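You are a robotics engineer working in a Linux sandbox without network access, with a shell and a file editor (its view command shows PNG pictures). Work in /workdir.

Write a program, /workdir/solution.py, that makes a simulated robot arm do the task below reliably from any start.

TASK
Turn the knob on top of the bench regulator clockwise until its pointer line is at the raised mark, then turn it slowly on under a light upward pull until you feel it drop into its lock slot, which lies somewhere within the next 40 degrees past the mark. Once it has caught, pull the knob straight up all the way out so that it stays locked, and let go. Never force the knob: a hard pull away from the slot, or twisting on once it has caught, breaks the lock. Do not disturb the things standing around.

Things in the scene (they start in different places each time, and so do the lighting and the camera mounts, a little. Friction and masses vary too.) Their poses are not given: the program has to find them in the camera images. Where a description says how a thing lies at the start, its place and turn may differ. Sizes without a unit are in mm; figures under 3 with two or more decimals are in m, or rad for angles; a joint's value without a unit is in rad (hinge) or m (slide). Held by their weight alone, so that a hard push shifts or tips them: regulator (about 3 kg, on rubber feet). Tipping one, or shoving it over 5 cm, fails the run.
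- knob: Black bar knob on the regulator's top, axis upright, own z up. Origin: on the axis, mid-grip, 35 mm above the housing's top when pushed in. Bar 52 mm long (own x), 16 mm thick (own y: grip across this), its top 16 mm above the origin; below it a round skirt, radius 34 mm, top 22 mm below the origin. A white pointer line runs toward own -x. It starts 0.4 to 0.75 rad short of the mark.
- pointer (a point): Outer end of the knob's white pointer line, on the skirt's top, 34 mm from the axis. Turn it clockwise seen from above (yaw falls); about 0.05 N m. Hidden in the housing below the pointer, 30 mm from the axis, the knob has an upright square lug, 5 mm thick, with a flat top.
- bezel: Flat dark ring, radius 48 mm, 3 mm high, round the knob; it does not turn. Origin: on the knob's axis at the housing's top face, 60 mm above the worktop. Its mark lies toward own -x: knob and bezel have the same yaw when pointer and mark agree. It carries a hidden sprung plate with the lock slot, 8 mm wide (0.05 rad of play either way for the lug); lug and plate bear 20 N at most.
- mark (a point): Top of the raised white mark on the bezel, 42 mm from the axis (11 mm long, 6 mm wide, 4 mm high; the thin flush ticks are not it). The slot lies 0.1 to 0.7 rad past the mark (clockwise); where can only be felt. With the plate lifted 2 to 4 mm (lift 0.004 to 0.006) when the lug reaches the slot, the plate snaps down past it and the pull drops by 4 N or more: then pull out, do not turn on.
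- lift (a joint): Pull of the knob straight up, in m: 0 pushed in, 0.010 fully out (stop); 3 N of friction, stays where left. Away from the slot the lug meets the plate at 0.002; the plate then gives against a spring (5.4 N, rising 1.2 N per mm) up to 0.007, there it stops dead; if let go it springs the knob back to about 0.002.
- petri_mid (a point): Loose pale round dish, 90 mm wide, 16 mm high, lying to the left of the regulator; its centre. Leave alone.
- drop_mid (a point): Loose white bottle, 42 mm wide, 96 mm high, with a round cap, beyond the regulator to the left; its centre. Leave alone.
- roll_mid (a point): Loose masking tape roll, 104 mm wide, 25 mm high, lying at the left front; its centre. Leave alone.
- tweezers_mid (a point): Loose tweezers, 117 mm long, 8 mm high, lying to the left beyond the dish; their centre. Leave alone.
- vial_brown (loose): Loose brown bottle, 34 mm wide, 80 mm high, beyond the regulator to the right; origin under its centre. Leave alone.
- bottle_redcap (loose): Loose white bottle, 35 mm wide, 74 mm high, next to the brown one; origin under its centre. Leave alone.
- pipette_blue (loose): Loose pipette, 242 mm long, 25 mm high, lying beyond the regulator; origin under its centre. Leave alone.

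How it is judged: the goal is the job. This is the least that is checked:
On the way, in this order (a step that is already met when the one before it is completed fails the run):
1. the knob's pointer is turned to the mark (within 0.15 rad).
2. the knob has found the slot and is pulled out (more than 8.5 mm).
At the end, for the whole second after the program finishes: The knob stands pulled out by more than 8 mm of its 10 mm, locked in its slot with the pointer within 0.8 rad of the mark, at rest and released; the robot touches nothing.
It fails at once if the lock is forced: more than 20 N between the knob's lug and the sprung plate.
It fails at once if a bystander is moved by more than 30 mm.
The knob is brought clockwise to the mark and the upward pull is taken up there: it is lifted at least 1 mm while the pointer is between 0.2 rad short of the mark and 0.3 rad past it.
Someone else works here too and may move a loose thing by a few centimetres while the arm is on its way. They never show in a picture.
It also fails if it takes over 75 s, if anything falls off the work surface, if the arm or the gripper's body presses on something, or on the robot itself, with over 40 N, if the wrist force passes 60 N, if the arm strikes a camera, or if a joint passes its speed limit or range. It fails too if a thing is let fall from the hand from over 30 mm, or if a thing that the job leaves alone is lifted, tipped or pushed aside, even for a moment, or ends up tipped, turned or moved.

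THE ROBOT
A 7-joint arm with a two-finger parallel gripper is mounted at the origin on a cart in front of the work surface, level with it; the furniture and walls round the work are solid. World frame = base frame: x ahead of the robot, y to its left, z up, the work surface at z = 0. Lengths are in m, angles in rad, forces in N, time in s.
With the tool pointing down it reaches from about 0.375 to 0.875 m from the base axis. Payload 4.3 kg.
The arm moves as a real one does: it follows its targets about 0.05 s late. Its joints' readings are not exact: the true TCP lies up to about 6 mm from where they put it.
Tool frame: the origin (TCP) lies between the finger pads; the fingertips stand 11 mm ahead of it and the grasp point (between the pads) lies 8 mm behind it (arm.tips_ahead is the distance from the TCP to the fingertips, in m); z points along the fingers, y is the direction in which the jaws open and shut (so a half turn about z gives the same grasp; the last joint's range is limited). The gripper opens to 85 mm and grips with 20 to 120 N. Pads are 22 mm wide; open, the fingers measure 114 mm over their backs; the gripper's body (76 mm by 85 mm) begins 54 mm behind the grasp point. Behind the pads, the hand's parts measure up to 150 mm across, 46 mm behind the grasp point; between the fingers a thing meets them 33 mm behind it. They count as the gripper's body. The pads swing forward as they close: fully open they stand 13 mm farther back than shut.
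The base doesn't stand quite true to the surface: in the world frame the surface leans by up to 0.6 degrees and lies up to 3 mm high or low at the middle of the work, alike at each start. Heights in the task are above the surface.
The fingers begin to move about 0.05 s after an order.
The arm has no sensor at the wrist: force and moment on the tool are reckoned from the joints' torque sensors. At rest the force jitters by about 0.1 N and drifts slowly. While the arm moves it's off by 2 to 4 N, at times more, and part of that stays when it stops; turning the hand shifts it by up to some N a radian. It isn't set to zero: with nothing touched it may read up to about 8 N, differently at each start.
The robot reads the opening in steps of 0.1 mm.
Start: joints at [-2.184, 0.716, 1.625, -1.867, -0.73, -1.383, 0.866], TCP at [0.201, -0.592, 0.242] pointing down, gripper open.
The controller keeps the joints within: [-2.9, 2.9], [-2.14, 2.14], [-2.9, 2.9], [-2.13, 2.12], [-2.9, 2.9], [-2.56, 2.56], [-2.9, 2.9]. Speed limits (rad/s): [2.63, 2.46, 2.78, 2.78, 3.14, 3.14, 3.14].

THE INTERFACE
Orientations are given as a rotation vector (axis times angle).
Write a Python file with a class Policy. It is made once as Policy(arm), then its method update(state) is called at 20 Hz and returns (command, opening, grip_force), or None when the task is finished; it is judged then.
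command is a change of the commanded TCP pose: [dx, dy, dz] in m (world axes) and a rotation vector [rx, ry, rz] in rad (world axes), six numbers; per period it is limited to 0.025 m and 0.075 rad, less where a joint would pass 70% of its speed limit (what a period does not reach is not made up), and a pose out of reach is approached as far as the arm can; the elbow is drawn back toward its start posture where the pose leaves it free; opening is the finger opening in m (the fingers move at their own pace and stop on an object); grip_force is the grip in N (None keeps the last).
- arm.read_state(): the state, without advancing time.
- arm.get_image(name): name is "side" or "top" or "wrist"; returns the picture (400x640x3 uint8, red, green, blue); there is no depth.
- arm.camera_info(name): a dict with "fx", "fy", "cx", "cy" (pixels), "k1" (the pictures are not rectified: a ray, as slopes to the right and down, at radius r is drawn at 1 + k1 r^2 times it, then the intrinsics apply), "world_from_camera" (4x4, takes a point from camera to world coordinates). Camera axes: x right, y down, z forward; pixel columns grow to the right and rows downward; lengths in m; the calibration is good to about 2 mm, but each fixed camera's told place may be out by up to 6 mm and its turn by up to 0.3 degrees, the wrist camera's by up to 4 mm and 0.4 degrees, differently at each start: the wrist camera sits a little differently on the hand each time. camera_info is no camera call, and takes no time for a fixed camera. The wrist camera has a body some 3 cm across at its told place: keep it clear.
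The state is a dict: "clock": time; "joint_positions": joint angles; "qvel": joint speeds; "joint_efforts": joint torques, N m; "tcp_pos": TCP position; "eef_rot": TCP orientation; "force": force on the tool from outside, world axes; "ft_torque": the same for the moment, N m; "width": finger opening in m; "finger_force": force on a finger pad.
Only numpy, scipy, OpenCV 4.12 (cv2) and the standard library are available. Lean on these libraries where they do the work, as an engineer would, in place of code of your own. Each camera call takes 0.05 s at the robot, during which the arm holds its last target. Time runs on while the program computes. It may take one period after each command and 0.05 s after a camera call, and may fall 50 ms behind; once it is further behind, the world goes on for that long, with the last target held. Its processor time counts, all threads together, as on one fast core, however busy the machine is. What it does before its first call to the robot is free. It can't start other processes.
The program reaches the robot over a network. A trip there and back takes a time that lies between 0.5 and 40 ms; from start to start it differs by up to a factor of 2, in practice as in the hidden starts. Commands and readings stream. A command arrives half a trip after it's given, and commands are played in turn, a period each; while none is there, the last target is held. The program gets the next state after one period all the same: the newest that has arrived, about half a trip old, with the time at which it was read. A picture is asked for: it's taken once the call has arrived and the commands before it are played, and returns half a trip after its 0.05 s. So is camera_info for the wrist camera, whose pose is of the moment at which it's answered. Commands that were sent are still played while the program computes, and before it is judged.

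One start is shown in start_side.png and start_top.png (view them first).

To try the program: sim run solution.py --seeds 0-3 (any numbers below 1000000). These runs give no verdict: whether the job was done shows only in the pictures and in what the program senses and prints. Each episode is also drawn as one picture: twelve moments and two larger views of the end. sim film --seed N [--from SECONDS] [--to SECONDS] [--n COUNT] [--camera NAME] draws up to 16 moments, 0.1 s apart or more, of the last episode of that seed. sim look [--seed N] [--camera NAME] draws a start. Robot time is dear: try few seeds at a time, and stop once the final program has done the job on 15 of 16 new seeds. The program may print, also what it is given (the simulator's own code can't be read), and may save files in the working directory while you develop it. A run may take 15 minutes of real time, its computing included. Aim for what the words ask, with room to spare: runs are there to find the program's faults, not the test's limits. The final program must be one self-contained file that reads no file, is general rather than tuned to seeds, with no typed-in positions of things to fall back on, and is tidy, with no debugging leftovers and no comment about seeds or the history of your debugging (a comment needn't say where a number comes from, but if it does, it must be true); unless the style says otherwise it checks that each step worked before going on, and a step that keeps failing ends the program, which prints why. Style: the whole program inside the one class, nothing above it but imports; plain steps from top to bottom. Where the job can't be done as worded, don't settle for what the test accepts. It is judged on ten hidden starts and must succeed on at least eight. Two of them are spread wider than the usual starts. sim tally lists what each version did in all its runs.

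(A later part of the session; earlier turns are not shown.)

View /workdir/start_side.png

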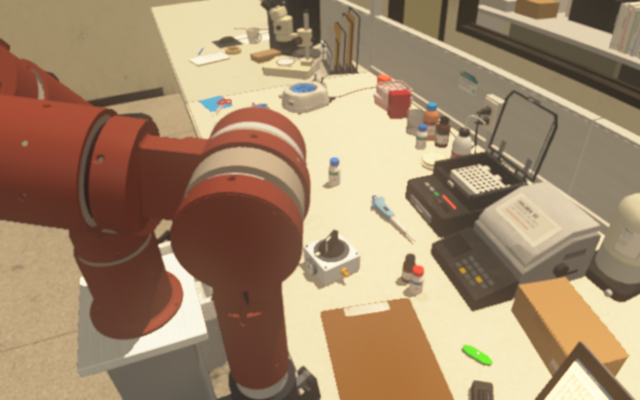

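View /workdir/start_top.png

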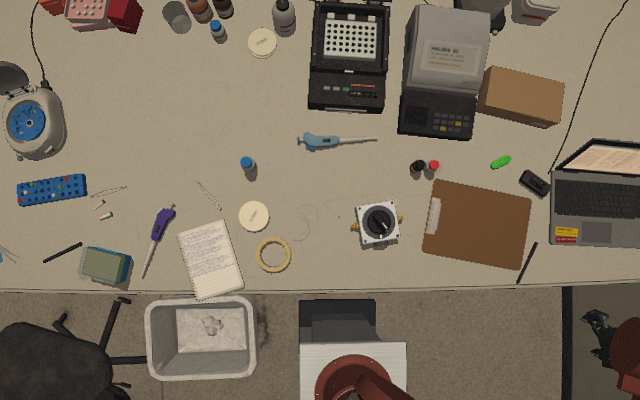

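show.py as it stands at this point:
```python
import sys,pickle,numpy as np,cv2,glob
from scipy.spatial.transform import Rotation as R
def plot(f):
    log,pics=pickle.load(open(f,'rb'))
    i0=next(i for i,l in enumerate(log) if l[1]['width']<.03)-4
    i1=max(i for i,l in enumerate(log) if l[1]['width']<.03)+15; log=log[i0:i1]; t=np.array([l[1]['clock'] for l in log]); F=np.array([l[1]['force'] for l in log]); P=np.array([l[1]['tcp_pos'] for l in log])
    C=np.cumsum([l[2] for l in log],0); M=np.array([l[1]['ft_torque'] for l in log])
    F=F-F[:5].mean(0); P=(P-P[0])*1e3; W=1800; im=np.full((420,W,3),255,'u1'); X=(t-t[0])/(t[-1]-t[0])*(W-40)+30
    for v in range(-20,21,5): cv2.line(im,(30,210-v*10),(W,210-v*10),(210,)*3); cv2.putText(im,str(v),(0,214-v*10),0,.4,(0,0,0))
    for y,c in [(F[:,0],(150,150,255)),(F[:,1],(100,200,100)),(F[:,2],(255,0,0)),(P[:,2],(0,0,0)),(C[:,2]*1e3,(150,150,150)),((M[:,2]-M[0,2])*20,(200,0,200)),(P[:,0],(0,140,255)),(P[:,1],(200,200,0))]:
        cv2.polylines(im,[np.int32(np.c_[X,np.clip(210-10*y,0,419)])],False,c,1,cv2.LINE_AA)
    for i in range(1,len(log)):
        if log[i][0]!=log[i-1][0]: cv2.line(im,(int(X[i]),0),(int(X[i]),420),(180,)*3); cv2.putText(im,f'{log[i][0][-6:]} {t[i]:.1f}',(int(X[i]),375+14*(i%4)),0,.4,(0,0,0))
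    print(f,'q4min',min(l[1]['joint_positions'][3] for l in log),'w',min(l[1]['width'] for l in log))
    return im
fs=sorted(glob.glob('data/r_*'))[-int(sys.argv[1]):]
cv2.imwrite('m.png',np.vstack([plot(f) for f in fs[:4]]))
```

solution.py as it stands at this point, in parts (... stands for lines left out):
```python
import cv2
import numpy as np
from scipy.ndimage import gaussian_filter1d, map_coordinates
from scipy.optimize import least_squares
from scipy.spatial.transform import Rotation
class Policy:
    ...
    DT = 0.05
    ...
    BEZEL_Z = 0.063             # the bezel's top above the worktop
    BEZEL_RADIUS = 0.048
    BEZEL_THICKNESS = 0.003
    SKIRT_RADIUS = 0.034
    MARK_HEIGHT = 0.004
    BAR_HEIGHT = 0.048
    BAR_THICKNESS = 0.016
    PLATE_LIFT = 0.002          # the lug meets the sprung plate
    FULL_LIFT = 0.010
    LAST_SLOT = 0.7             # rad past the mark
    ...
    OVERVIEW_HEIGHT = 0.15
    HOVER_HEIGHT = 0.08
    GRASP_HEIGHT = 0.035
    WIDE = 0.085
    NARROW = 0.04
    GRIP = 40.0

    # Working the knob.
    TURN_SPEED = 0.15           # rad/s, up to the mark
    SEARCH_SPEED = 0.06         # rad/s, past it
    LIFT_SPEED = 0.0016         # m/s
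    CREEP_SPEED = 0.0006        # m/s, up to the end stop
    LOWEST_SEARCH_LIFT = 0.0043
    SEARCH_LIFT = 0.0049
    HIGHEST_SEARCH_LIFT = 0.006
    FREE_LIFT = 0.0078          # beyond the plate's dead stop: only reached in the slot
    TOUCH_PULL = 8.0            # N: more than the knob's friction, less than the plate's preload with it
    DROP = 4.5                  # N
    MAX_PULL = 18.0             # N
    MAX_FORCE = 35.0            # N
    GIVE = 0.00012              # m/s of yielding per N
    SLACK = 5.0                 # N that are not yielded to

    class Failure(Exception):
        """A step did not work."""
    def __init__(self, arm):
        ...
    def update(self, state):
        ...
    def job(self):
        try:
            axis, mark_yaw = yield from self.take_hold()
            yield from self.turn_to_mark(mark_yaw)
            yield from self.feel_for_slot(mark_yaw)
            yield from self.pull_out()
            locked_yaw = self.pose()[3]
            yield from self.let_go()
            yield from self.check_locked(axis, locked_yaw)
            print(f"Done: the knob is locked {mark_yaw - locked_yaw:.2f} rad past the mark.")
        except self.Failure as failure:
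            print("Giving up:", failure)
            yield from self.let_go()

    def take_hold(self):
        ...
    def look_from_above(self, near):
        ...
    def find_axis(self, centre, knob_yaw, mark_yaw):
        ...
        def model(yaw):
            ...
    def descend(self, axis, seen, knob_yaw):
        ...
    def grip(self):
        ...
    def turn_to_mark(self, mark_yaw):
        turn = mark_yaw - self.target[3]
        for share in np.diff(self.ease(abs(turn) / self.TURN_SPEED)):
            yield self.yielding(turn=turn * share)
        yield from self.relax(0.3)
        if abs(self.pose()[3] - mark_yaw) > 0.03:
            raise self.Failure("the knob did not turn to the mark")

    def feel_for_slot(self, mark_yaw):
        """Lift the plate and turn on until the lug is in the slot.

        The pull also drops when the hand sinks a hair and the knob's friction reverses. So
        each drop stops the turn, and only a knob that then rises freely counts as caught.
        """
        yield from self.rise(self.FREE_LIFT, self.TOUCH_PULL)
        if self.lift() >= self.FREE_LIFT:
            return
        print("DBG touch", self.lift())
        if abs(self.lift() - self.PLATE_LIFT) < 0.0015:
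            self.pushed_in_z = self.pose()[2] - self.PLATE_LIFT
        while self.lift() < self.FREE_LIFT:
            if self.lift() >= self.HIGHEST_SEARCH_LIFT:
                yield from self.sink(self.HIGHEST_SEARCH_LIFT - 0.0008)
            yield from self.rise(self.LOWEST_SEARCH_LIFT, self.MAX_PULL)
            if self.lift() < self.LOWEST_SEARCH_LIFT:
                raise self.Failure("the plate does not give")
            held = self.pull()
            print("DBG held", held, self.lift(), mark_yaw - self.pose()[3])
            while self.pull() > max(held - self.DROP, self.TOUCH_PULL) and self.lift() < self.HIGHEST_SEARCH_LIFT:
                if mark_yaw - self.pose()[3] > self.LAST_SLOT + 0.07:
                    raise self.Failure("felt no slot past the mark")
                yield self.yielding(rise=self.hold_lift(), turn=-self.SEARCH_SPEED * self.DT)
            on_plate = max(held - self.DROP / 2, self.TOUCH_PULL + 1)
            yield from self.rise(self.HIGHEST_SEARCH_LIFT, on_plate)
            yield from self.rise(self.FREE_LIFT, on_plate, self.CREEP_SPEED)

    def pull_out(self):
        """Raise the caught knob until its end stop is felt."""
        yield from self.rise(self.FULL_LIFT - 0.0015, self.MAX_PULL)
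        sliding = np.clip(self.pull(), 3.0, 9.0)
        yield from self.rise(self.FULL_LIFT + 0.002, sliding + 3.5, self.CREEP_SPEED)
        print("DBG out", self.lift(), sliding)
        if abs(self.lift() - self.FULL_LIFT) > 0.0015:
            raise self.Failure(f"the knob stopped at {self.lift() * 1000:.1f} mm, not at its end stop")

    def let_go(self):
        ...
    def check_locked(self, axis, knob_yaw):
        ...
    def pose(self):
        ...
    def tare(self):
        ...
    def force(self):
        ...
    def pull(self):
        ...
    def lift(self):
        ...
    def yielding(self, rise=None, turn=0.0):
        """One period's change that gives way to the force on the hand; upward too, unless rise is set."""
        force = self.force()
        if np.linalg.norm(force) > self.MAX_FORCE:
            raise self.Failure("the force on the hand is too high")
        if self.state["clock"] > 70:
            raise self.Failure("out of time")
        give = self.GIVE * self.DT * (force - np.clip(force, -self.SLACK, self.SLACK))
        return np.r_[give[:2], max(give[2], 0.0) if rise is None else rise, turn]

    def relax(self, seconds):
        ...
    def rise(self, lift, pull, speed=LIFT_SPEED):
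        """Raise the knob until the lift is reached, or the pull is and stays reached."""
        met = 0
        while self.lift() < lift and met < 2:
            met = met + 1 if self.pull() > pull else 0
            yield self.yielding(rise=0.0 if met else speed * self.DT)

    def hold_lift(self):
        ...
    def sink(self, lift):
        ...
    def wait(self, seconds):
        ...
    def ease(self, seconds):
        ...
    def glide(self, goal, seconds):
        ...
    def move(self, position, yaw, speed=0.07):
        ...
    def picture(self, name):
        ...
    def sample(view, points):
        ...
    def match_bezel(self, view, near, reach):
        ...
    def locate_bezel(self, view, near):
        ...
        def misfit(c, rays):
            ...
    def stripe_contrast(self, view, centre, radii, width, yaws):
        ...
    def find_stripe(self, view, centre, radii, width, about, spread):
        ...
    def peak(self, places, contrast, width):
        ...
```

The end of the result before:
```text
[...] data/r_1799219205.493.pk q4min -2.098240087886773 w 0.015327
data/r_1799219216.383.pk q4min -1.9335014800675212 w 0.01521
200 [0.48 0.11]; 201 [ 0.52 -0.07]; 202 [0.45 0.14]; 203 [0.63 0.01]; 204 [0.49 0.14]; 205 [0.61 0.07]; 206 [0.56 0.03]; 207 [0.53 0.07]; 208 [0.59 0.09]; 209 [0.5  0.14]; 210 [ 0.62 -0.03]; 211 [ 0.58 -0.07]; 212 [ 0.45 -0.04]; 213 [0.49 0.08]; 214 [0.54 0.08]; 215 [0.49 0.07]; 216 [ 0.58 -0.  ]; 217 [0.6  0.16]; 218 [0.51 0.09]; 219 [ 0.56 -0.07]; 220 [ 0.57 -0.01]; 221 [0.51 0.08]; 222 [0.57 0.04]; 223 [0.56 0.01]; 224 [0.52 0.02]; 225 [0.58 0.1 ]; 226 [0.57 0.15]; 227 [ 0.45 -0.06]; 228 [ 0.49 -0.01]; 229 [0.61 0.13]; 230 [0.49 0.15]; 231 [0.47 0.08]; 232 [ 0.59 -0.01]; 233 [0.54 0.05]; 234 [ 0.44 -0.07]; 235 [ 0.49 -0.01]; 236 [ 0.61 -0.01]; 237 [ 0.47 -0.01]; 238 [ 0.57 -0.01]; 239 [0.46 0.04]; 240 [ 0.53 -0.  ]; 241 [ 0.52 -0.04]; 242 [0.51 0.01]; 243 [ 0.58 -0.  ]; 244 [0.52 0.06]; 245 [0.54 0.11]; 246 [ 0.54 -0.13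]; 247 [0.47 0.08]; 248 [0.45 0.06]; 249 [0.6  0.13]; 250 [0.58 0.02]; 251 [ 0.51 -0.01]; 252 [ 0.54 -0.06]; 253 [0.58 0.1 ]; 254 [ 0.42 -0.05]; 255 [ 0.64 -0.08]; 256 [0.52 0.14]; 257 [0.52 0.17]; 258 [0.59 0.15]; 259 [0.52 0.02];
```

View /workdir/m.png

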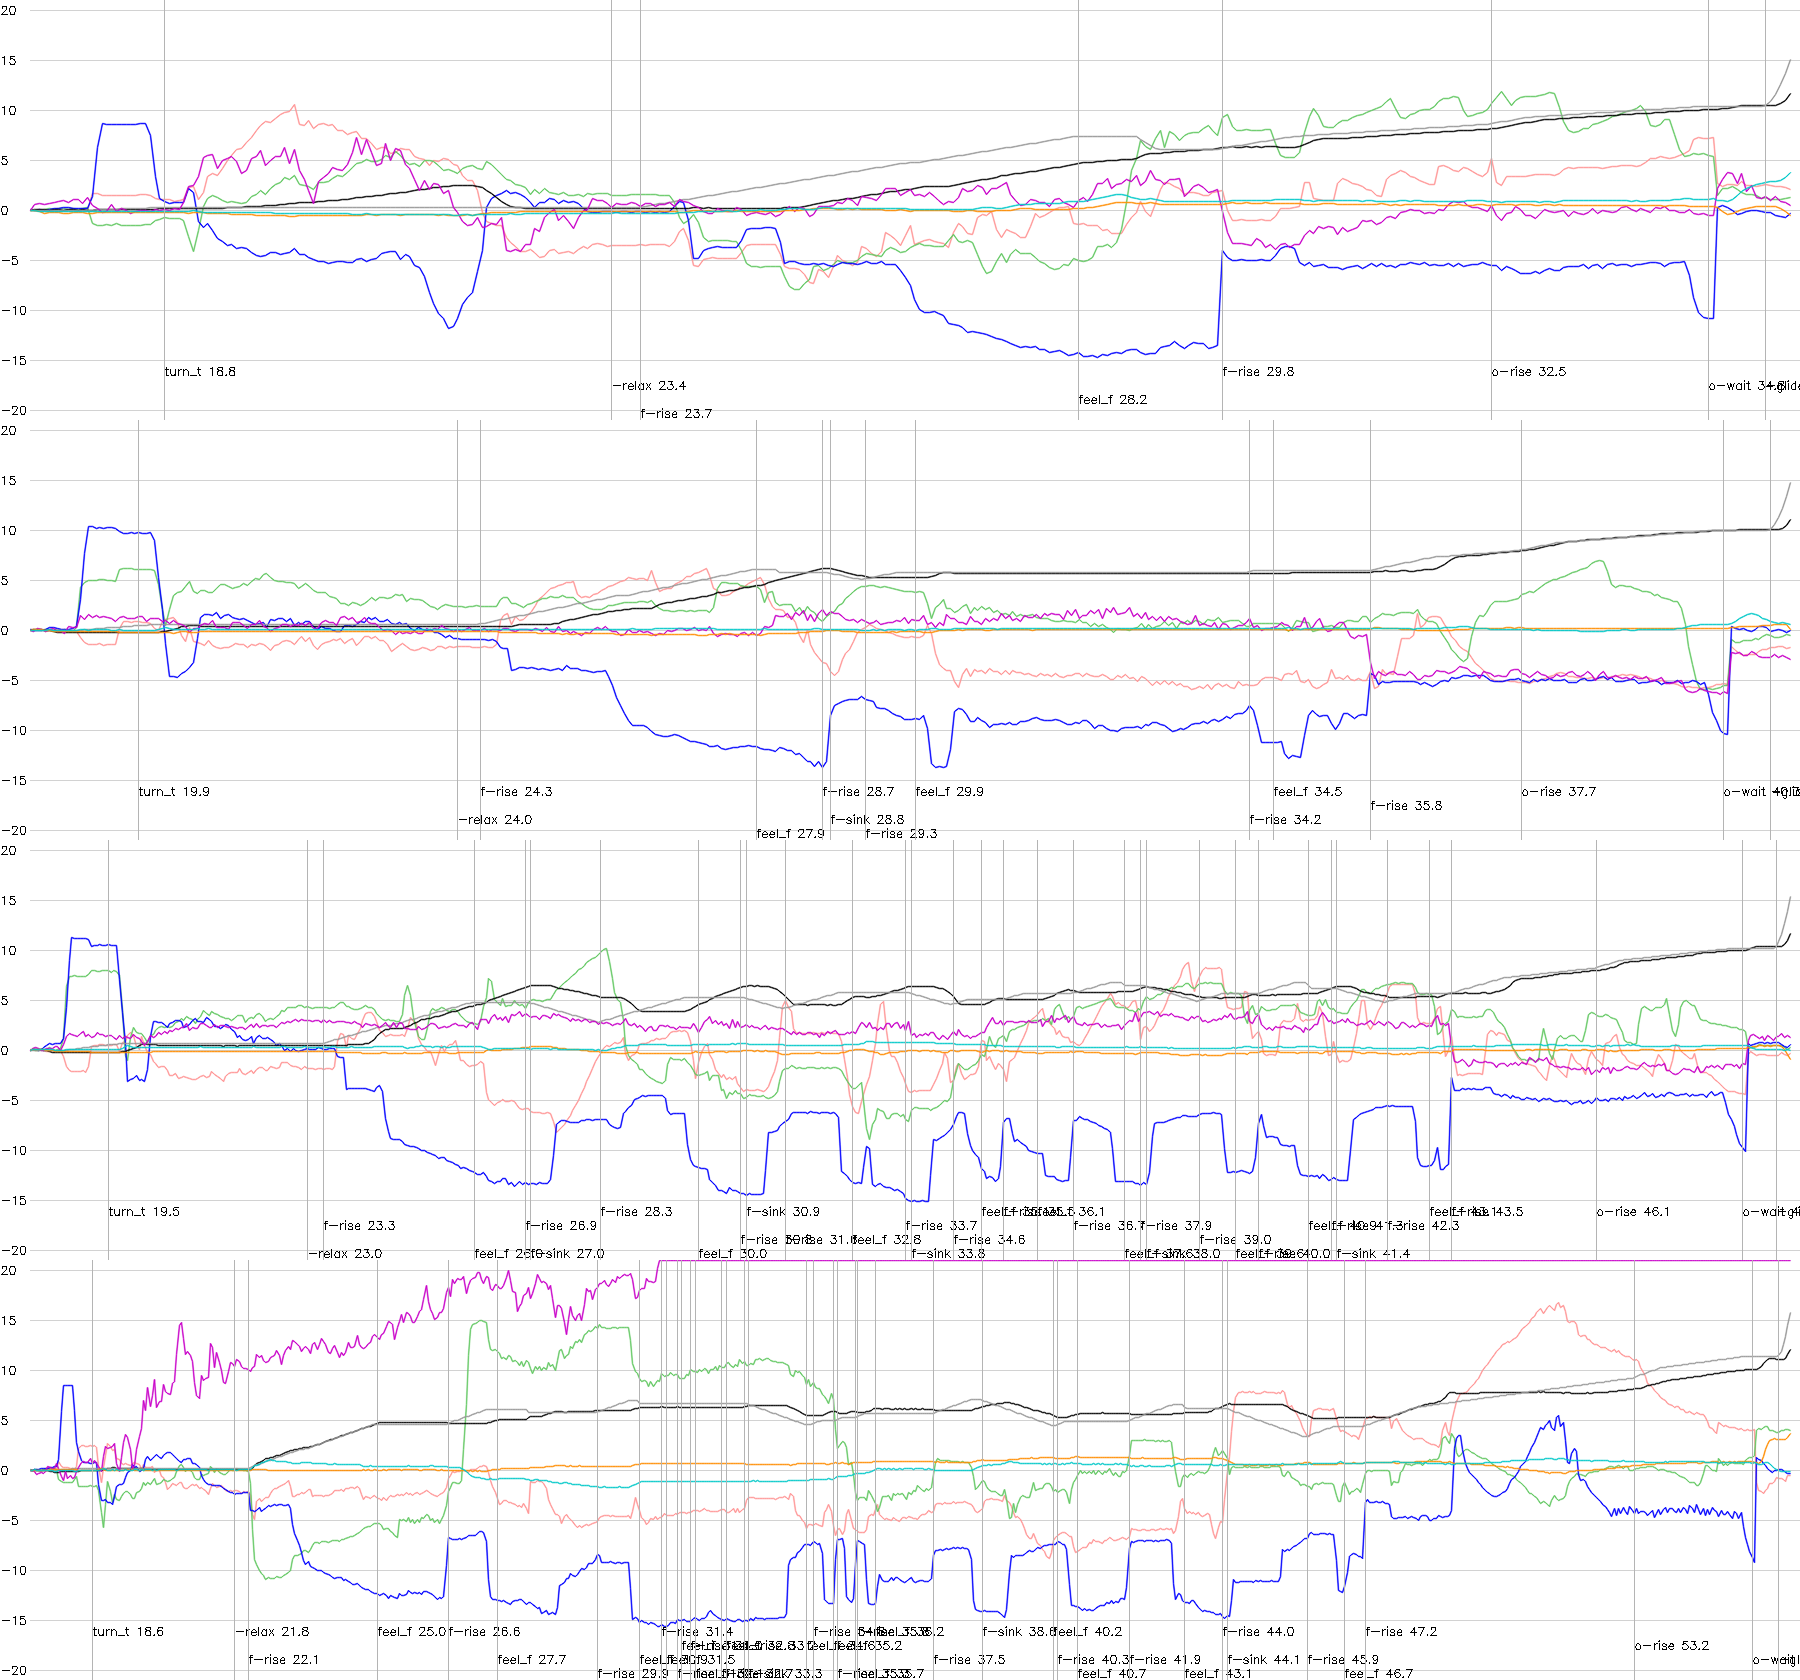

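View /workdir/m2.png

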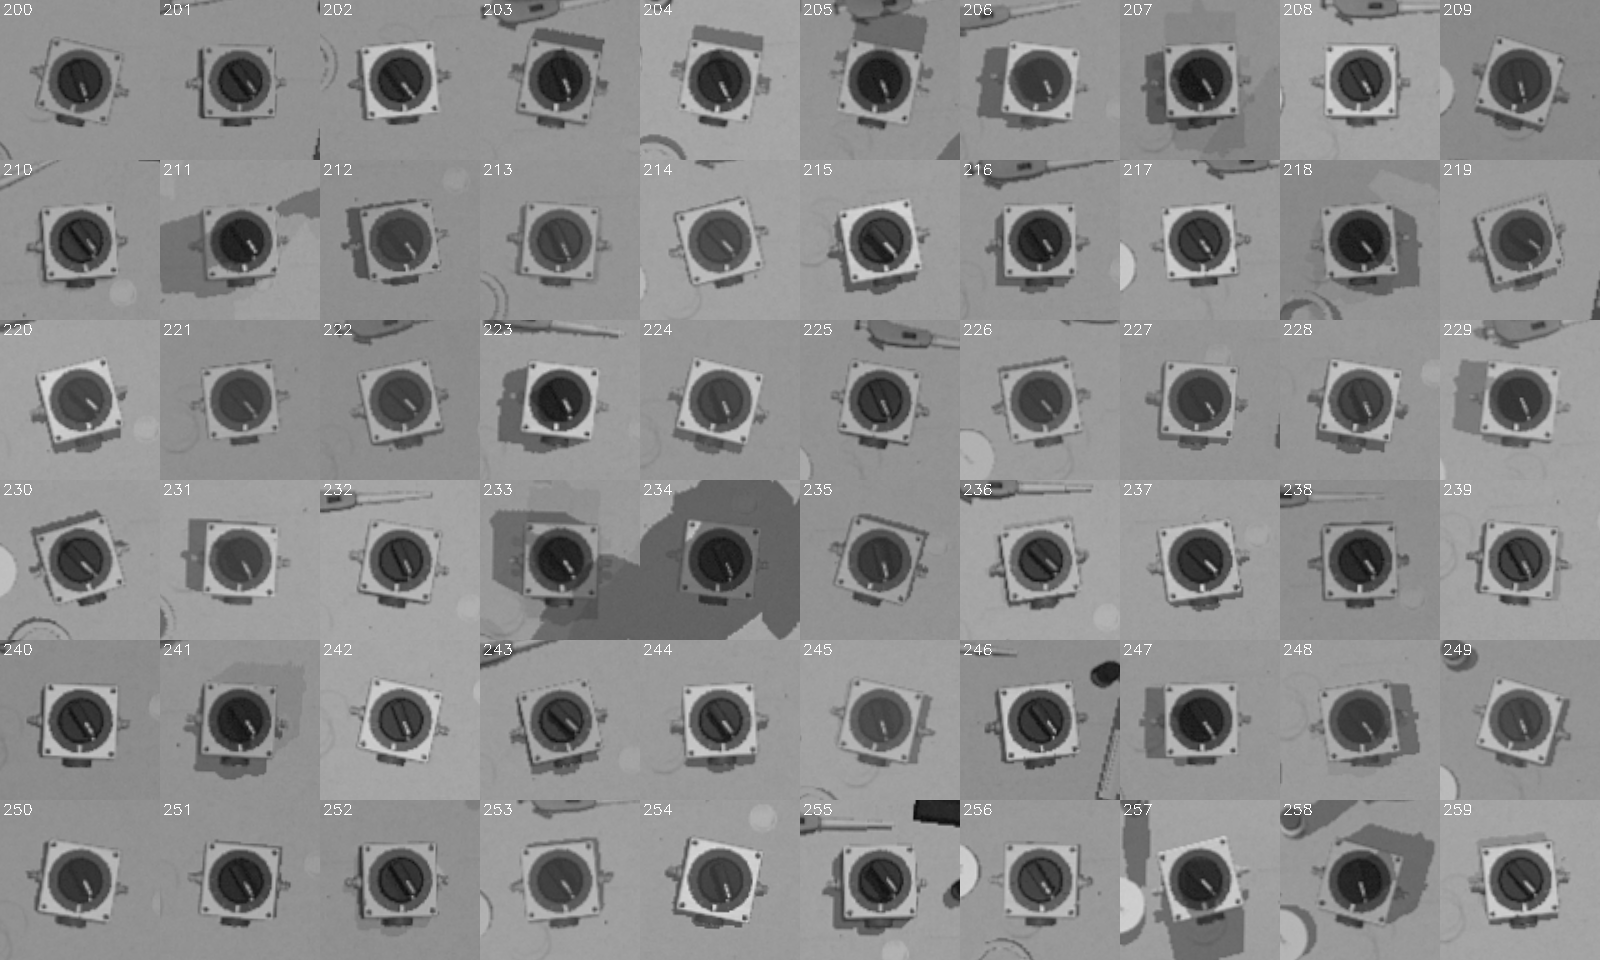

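```bash
cd /workdir; cat > t6.py <<'E'
import pickle,numpy as np,glob,sys
np.set_printoptions(precision=1,suppress=True,linewidth=220,floatmode='fixed')
for f in sorted(glob.glob('data/r_*'))[int(sys.argv[1]):]:
    log,_=pickle.load(open(f,'rb')); ph=[l[0] for l in log]
    F=-np.array([l[1]['force'][2] for l in log]); Z=np.array([l[1]['tcp_pos'][2] for l in log])*1e3; M=np.array([l[1]['ft_torque'][2] for l in log])
    i0=ph.index('feel_f'); H=F[i0]
    ev=[i for i in range(i0,len(ph)) if ph[i-1]=='feel_f' and ph[i]!='feel_f']
    print(f)
    for i in ev:
        if F[i]-H>-3 and i!=ev[-1]: continue
        print('  REAL ' if i==ev[-1] else '  false',F[i-4:i+5]-H,'dz %.2f'%(Z[i]-Z[i-6:i].max()),'dz+1 %.2f'%(Z[i+1]-Z[i-6:i].max()),'dM %.2f'%(M[i:i+2].mean()-M[i-6:i-2].mean()),'z %.1f'%(Z[i]-Z[i0]), 'max after %.1f'%(F[i+1:i+40].max()-H) if i==ev[-1] else '')
E
python3 t6.py 3
```

```text
data/r_1799218800.512.pk
  REAL  [ 0.4  0.2  0.5  0.3 -6.8 -6.1 -6.1 -6.2 -6.3] dz 0.06 dz+1 0.12 dM -0.18 z 0.4 max after -6.1
data/r_1799218820.081.pk
  false [ 0.8  0.9 -0.2 -2.6 -4.5 -4.8 -4.5 -1.9 -0.4] dz -0.07 dz+1 -0.08 dM -0.04 z 0.8 
  false [-1.3 -1.2 -3.7 -5.1 -5.5 -5.4 -5.2 -5.1 -3.6] dz -0.22 dz+1 -0.32 dM -0.01 z 0.6 
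  false [-1.1 -2.1 -2.9 -3.6 -4.4 -5.0 -2.8  0.4  0.5] dz -0.05 dz+1 -0.05 dM -0.01 z 0.5 
  false [-0.7 -2.0 -2.9 -3.4 -4.1 -4.1 -0.0 -0.0  0.1] dz -0.06 dz+1 -0.05 dM -0.02 z 0.5 
  false [ 0.8  0.4 -0.5 -3.1 -4.5  0.8  0.7  0.9  0.8] dz -0.08 dz+1 -0.03 dM 0.03 z 1.1 
  false [-4.0 -4.2 -4.6 -5.1 -5.9 -4.1 -1.0 -0.9 -0.9] dz -0.04 dz+1 -0.03 dM 0.02 z 0.0 
  false [-2.8 -2.9 -3.3 -4.1 -5.4  0.2  0.6  1.2  1.3] dz -0.05 dz+1 0.05 dM -0.01 z 0.1 
  false [ 0.6 -0.8 -2.4 -3.1 -4.2 -5.3 -5.0 -0.9 -0.6] dz -0.01 dz+1 -0.02 dM 0.10 z 0.2 
  REAL  [ 1.3  1.3  1.0  1.1 -8.5 -8.0 -7.9 -7.8 -8.1] dz 0.05 dz+1 0.13 dM -0.15 z 1.3 max after -7.3
data/r_1799218820.667.pk
  false [ 0.4  0.6 -0.3 -2.5 -4.4 -5.2 -3.3  0.5  0.7] dz -0.06 dz+1 -0.05 dM -0.01 z 0.8 
  false [ 0.6  0.6  0.4 -3.2 -5.4 -5.6 -5.2 -2.0  0.2] dz -0.15 dz+1 -0.27 dM -0.02 z 0.7 
  false [-0.3 -0.2 -0.8 -3.5 -4.8 -4.3 -3.8 -1.1  1.2] dz -0.07 dz+1 -0.07 dM 0.06 z 0.5 
  false [-0.7 -0.4 -0.7 -3.1 -5.9 -7.0 -6.2 -4.1 -3.0] dz -0.05 dz+1 -0.05 dM 0.06 z 0.1 
  false [-2.8 -3.8 -4.2 -5.2 -6.0 -6.4 -5.3 -0.5 -0.3] dz -0.08 dz+1 -0.09 dM -0.01 z 0.1 
  REAL  [-1.5 -1.6 -1.3 -1.3 -9.0 -8.0 -8.1 -8.4 -8.6] dz 0.07 dz+1 0.17 dM -0.15 z 0.3 max after -7.6
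data/r_1799218998.305.pk
  false [ 2.1  1.8  0.2 -3.4 -4.7 -4.8 -4.6 -4.5 -4.7] dz -0.10 dz+1 -0.09 dM 0.03 z 0.1 
  REAL  [ 1.4  1.3  1.6  1.0 -7.9 -5.9 -5.8 -5.8 -5.8] dz 0.12 dz+1 0.21 dM -0.19 z 0.8 max after -5.7
data/r_1799219006.851.pk
  false [-1.1 -1.2 -1.4 -2.5 -5.2 -6.5 -6.6 -4.4 -0.6] dz -0.06 dz+1 -0.09 dM 0.00 z 0.6 
  false [-0.6 -1.1 -1.4 -2.2 -6.6 -7.2 -5.0 -1.4 -1.2] dz -0.04 dz+1 -0.14 dM -0.01 z 0.6 
  REAL  [-1.4 -1.4 -1.5 -1.4 -8.9 -8.9 -9.0 -8.8 -8.8] dz 0.07 dz+1 0.17 dM -0.19 z 1.0 max after -8.6
data/r_1799219013.608.pk
  REAL  [-1.7 -1.7 -1.7 -1.6 -9.3 -8.5 -8.4 -8.6 -8.6] dz 0.02 dz+1 0.11 dM -0.14 z 1.0 max after -8.4
data/r_1799219065.600.pk
  REAL  [ -0.4  -0.4  -0.4  -0.2 -10.0  -8.6  -8.0  -8.0  -8.0] dz 0.06 dz+1 0.12 dM -0.35 z 1.7 max after -7.0
data/r_1799219194.907.pk
  REAL  [ -0.9  -0.4  -0.6  -0.8 -10.2  -9.6  -9.2  -9.2  -9.3] dz 0.07 dz+1 0.13 dM -0.17 z 1.5 max after -8.3
data/r_1799219201.056.pk
  false [-3.2 -3.3 -3.3 -3.6 -4.1 -3.7 -2.2 -0.4 -0.5] dz -0.01 dz+1 0.00 dM 0.02 z 1.2 
  REAL  [-2.8 -3.1 -3.2 -3.1 -7.3 -7.1 -6.2 -6.5 -6.5] dz 0.02 dz+1 0.06 dM -0.17 z 1.4 max after -6.0
data/r_1799219205.493.pk
  false [ 0.5  0.9  0.6 -0.6 -4.9 -5.4 -5.4 -3.8 -3.1] dz -0.07 dz+1 -0.11 dM -0.00 z 0.6 
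  false [ 0.9  0.8  0.8 -1.5 -5.2 -5.2 -5.5 -5.4 -5.3] dz -0.10 dz+1 -0.16 dM -0.01 z 1.4 
  false [ 0.1  0.1 -0.1 -1.4 -4.9 -5.7 -4.6 -3.5 -3.5] dz -0.04 dz+1 -0.05 dM -0.01 z 1.0 
  REAL  [-0.2 -0.3 -0.5 -0.7 -9.4 -8.1 -8.2 -8.2 -8.3] dz 0.01 dz+1 0.04 dM -0.17 z 1.2 max after -7.1
data/r_1799219216.383.pk
  false [ 0.4  0.4  0.3 -2.9 -5.6 -5.6 -5.4 -5.5 -5.4] dz -0.08 dz+1 -0.11 dM 0.12 z 0.0 
  false [-3.1 -3.0 -3.1 -3.4 -3.9 -3.8 -3.2 -3.1 -3.2] dz 0.01 dz+1 0.03 dM 0.04 z 1.3 
  false [-4.9 -5.0 -4.9 -4.9 -5.2 -5.1 -4.9 -5.1 -4.1] dz -0.37 dz+1 -0.36 dM 0.09 z 0.8 
  false [ 1.0  1.0  0.9 -3.4 -5.4 -5.4 -5.5 -4.6  0.3] dz -0.15 dz+1 -0.23 dM -0.00 z 1.1 
  false [ 0.6  0.9  0.4 -2.9 -5.3 -5.3 -5.0 -4.9 -1.4] dz -0.06 dz+1 -0.08 dM 0.02 z 1.1 
  false [-1.3 -1.2 -1.3 -1.5 -3.9 -4.3 -4.4 -4.4 -4.4] dz -0.05 dz+1 -0.11 dM 0.15 z 1.4 
  false [-4.9 -4.9 -4.9 -4.9 -5.2 -5.1 -4.9 -4.9 -4.4] dz -0.44 dz+1 -0.43 dM -0.09 z 0.6 
  false [ 0.5  0.5  0.6 -0.6 -4.5 -5.2 -5.2 -5.2 -5.3] dz -0.07 dz+1 -0.14 dM 0.01 z 1.0 
  REAL  [-3.9 -3.7 -3.8 -3.6 -9.1 -9.5 -9.1 -9.2 -9.2] dz 0.01 dz+1 0.01 dM 0.02 z 0.6 max after -7.3
```

```bash
cd /workdir; python3 - <<'E'
s=open('solution.py').read()
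def rep(a,b):
    global s
    assert s.count(a)==1,a
    s=s.replace(a,b)
a=s.index("    def feel_for_slot"); b=s.index("    def pull_out")
s=s[:a]+'''    def take_up_pull(self):
        """At the mark, raise the knob until its lug meets the plate and lifts it. Returns the pull."""
        yield from self.rise(self.FREE_LIFT, self.TOUCH_PULL)
        print("DBG touch", self.lift())
        if abs(self.lift() - self.PLATE_LIFT) < 0.0015:
            self.pushed_in_z = self.pose()[2] - self.PLATE_LIFT
        yield from self.rise(self.LOWEST_SEARCH_LIFT, self.MAX_PULL)
        if self.lift() < self.LOWEST_SEARCH_LIFT:
            raise self.Failure("the sprung plate does not give")
        return self.pull()

    def feel_for_slot(self, mark_yaw, plate_pull):
        """Turn on under the pull until the lug is in the slot.

        The pull also drops when the hand sinks a hair and the knob's friction reverses. So
        each drop stops the turn, and only a knob that then rises freely counts as caught.
        """
        on_plate = max(plate_pull - 2.5, self.TOUCH_PULL)
        while self.lift() < self.FREE_LIFT:
            if self.lift() < self.HIGHEST_SEARCH_LIFT:
                print("DBG held", round(self.pull(), 1), round(self.lift() * 1e3, 1), round(mark_yaw - self.pose()[3], 3))
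                yield from self.turn_until_drop(mark_yaw, plate_pull)
            elif self.pull() > on_plate:
                yield from self.sink(self.HIGHEST_SEARCH_LIFT - 0.0008)
            yield from self.rise(self.HIGHEST_SEARCH_LIFT, on_plate)
            yield from self.rise(self.FREE_LIFT, on_plate, self.CREEP_SPEED)

    def turn_until_drop(self, mark_yaw, plate_pull):
        """Turn slowly until the pull drops, suddenly or to a low level, or the lift gets too high."""
        pulls = [self.pull()]
        while (pulls[-1] > max(plate_pull - self.DROP, max(pulls[-3:]) - self.SUDDEN_DROP)
               and self.lift() < self.HIGHEST_SEARCH_LIFT):
            if mark_yaw - self.pose()[3] > self.LAST_SLOT + 0.07:
                raise self.Failure("felt no slot past the mark")
            yield self.yielding(rise=self.hold_lift(), turn=-self.SEARCH_SPEED * self.DT)
            pulls.append(self.pull())

'''+s[b:]
rep('''            yield from self.feel_for_slot(mark_yaw)
''','''            plate_pull = yield from self.take_up_pull()
            yield from self.feel_for_slot(mark_yaw, plate_pull)
''')
rep("LOWEST_SEARCH_LIFT = 0.0043","LOWEST_SEARCH_LIFT = 0.0039")
rep("    SEARCH_LIFT = 0.0049","    SEARCH_LIFT = 0.0045")
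rep("HIGHEST_SEARCH_LIFT = 0.006\n","HIGHEST_SEARCH_LIFT = 0.0062\n")
rep("SEARCH_SPEED = 0.06 ","SEARCH_SPEED = 0.07 ")
rep("    DROP = 4.5                  # N\n","    DROP = 4.5                  # N below the pull taken up at the mark\n    SUDDEN_DROP = 3.5           # N within two periods\n")
rep('''            yield self.yielding(rise=0.0 if met else speed * self.DT)
''','''            slack = self.pull() < 2.0
            yield self.yielding(rise=0.0 if met else self.DT * (self.LIFT_SPEED if slack else speed))
''')
rep('''            yield from self.check_locked(axis, locked_yaw)
''','''            if self.state["clock"] < self.DEADLINE - 3:
                yield from self.check_locked(axis, locked_yaw)
''')
rep('''self.state["clock"] > 70''','''self.state["clock"] > self.DEADLINE''')
rep("    DT = 0.05\n","    DT = 0.05\n    DEADLINE = 72.0             # s; leaves time to let go\n")
open('solution.py','w').write(s)
E
cat solution.py wrap.txt > dev.py; sim run dev.py --seeds 101-102 | grep -v drawn; for s in 254 234 255 257; do sim run dev.py --seeds $s | grep -v drawn; done; python3 show.py 4
```

View /workdir/m.png

```text
seed 101: ran (44.9 s, 0.07 s of it while the program computed)
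  peaks (forces smoothed over 0.04 s; joint_speed as a share of its limit): {'wrist_N': 15.99, 'joint_speed': 0.22}
  printed:
    DBG axis [ 0.6405 -0.0508  0.062 ] 0.5834484144886773 0.10503947303890038 [ 0.6426 -0.0506 -0.0024  0.0009] 0.00047504212227318567 [-0.1304 -4.0721 -0.6049]
    DBG shift [ 0.0002 -0.0005  0.0005]
    DBG touch 0.0023948176812814137
    DBG held 12.4 4.0 0.0
    DBG held 12.9 4.2 0.084
    DBG held 11.7 5.3 0.171
    DBG out 0.009721555593813394 5.124051989236853
    DBG seen lift 0.01186975106888714 1.5432277 centre [ 0.6404 -0.0521  0.062 ]
    Done: the knob is locked 0.60 rad past the mark.
    /workdir/data/r_1799219574.322.pk
seed 102: ran (47.92 s, 0.07 s of it while the program computed)
  peaks (forces smoothed over 0.04 s; joint_speed as a share of its limit): {'wrist_N': 15.38, 'joint_speed': 0.45}; upsets: ['regulator was moved 26 mm at 4.2 s']
  printed:
    DBG axis [0.455  0.053  0.0542] 0.3681531062020679 -0.16281460228983452 [0.4546 0.0506 0.0008 0.002 ] 0.0008653713049553132 [ 0.0317 -0.9225 -0.5343]
    DBG match 0.7465361952781677
    DBG shift [0.0001 0.0002 0.0005]
    DBG touch 0.0024108345078710236
    DBG held 12.1 3.9 0.0
    DBG out 0.00980988501428591 6.363191205349069
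    DBG seen lift 0.009854126609801884 1.7428107 centre [0.4544 0.0526 0.0548]
    Done: the knob is locked 0.31 rad past the mark.
    /workdir/data/r_1799219574.710.pk
2 run
seed 254: ran (44.64 s, 0.05 s of it while the program computed)
  peaks (forces smoothed over 0.04 s; joint_speed as a share of its limit): {'wrist_N': 15.62, 'joint_speed': 0.48}
  printed:
    DBG axis [ 0.4579 -0.0459  0.0571] 0.32564485959588796 -0.2081228023152935 [ 0.4585 -0.0459 -0.0014  0.0003] 0.0007451233817747432 [ 2.1863  0.0506 -0.4909]
    DBG shift [-0.0001 -0.0003  0.0005]
    DBG touch 0.0025724064767320143
    DBG held 11.3 3.9 0.0
    DBG out 0.009598047023550826 4.219295572074824
    DBG seen lift 0.011367507591901508 1.5560741 centre [ 0.4573 -0.0464  0.0576]
    Done: the knob is locked 0.31 rad past the mark.
    /workdir/data/r_1799219623.353.pk
1 run
seed 234: ran (53.07 s, 0.06 s of it while the program computed)
  peaks (forces smoothed over 0.04 s; joint_speed as a share of its limit): {'wrist_N': 19.66, 'joint_speed': 0.47}; upsets: ['regulator was moved 15 mm at 7.3 s']
  printed:
    No hold yet: the regulator was moved between the pictures
    DBG axis [ 0.4843 -0.0748  0.0546] 0.3977091046815312 -0.11046666680494524 [ 0.4818 -0.0744  0.0017 -0.0008] 0.0006696782602392339 [-0.8328 -1.3693  0.2914]
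    DBG shift [-0.0003  0.0002  0.0004]
    DBG touch 0.0023294461394191
    DBG held 12.8 3.9 0.003
    DBG held 10.4 5.1 0.098
    DBG out 0.009908609502182003 3.7984899400948366
    DBG seen lift 0.012425170336952042 1.5306119 centre [ 0.4846 -0.0738  0.0546]
    Done: the knob is locked 0.49 rad past the mark.
    /workdir/data/r_1799219678.108.pk
1 run
seed 255: ran (43.59 s, 0.1 s of it while the program computed)
  peaks (forces smoothed over 0.04 s; joint_speed as a share of its limit): {'wrist_N': 15.88, 'joint_speed': 0.22}; upsets: ['regulator was moved 26 mm at 4.5 s']
  printed:
    DBG axis [ 0.6401 -0.0936  0.0625] 0.6656762367237868 0.038417657884401546 [ 0.6397 -0.0914 -0.001  -0.0017] 0.0007819350979632274 [-0.2062  1.24    0.0955]
    DBG shift [0.0001 0.     0.0006]
    DBG touch 0.002266458828443979
    DBG held 12.1 4.0 0.002
    DBG held 13.2 4.4 0.113
    DBG out 0.00985480059078736 5.247647771292266
    DBG seen lift 0.0133283385856171 1.6509185 centre [ 0.6402 -0.0934  0.0623]
    Done: the knob is locked 0.45 rad past the mark.
    /workdir/data/r_1799219730.858.pk
1 run
seed 257: ran (43.17 s, 0.06 s of it while the program computed)
  peaks (forces smoothed over 0.04 s; joint_speed as a share of its limit): {'wrist_N': 14.89, 'joint_speed': 0.3}; upsets: ['regulator was moved 25 mm at 3.9 s']
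  printed:
    DBG axis [0.5296 0.1494 0.0609] 0.7602858824583079 0.17473284199606764 [ 0.5302  0.1517 -0.0028 -0.0006] 0.0009855109875661963 [-0.136  -0.3948  0.455 ]
    DBG shift [ 0.0005 -0.      0.0004]
    DBG touch 0.002219753367411259
    DBG held 12.9 4.0 -0.001
    DBG out 0.00968425254558826 4.947775855092743
    DBG seen lift 0.011260721501098442 1.3418487 centre [0.5297 0.1488 0.0609]
    Done: the knob is locked 0.24 rad past the mark.
    /workdir/data/r_1799219796.395.pk
1 run
data/r_1799219623.353.pk q4min -2.088055914618688 w 0.01521
data/r_1799219678.108.pk q4min -2.077830393603133 w 0.015327
data/r_1799219730.858.pk q4min -1.9281967590872449 w 0.01521
data/r_1799219796.395.pk q4min -2.097370940412483 w 0.01521
```

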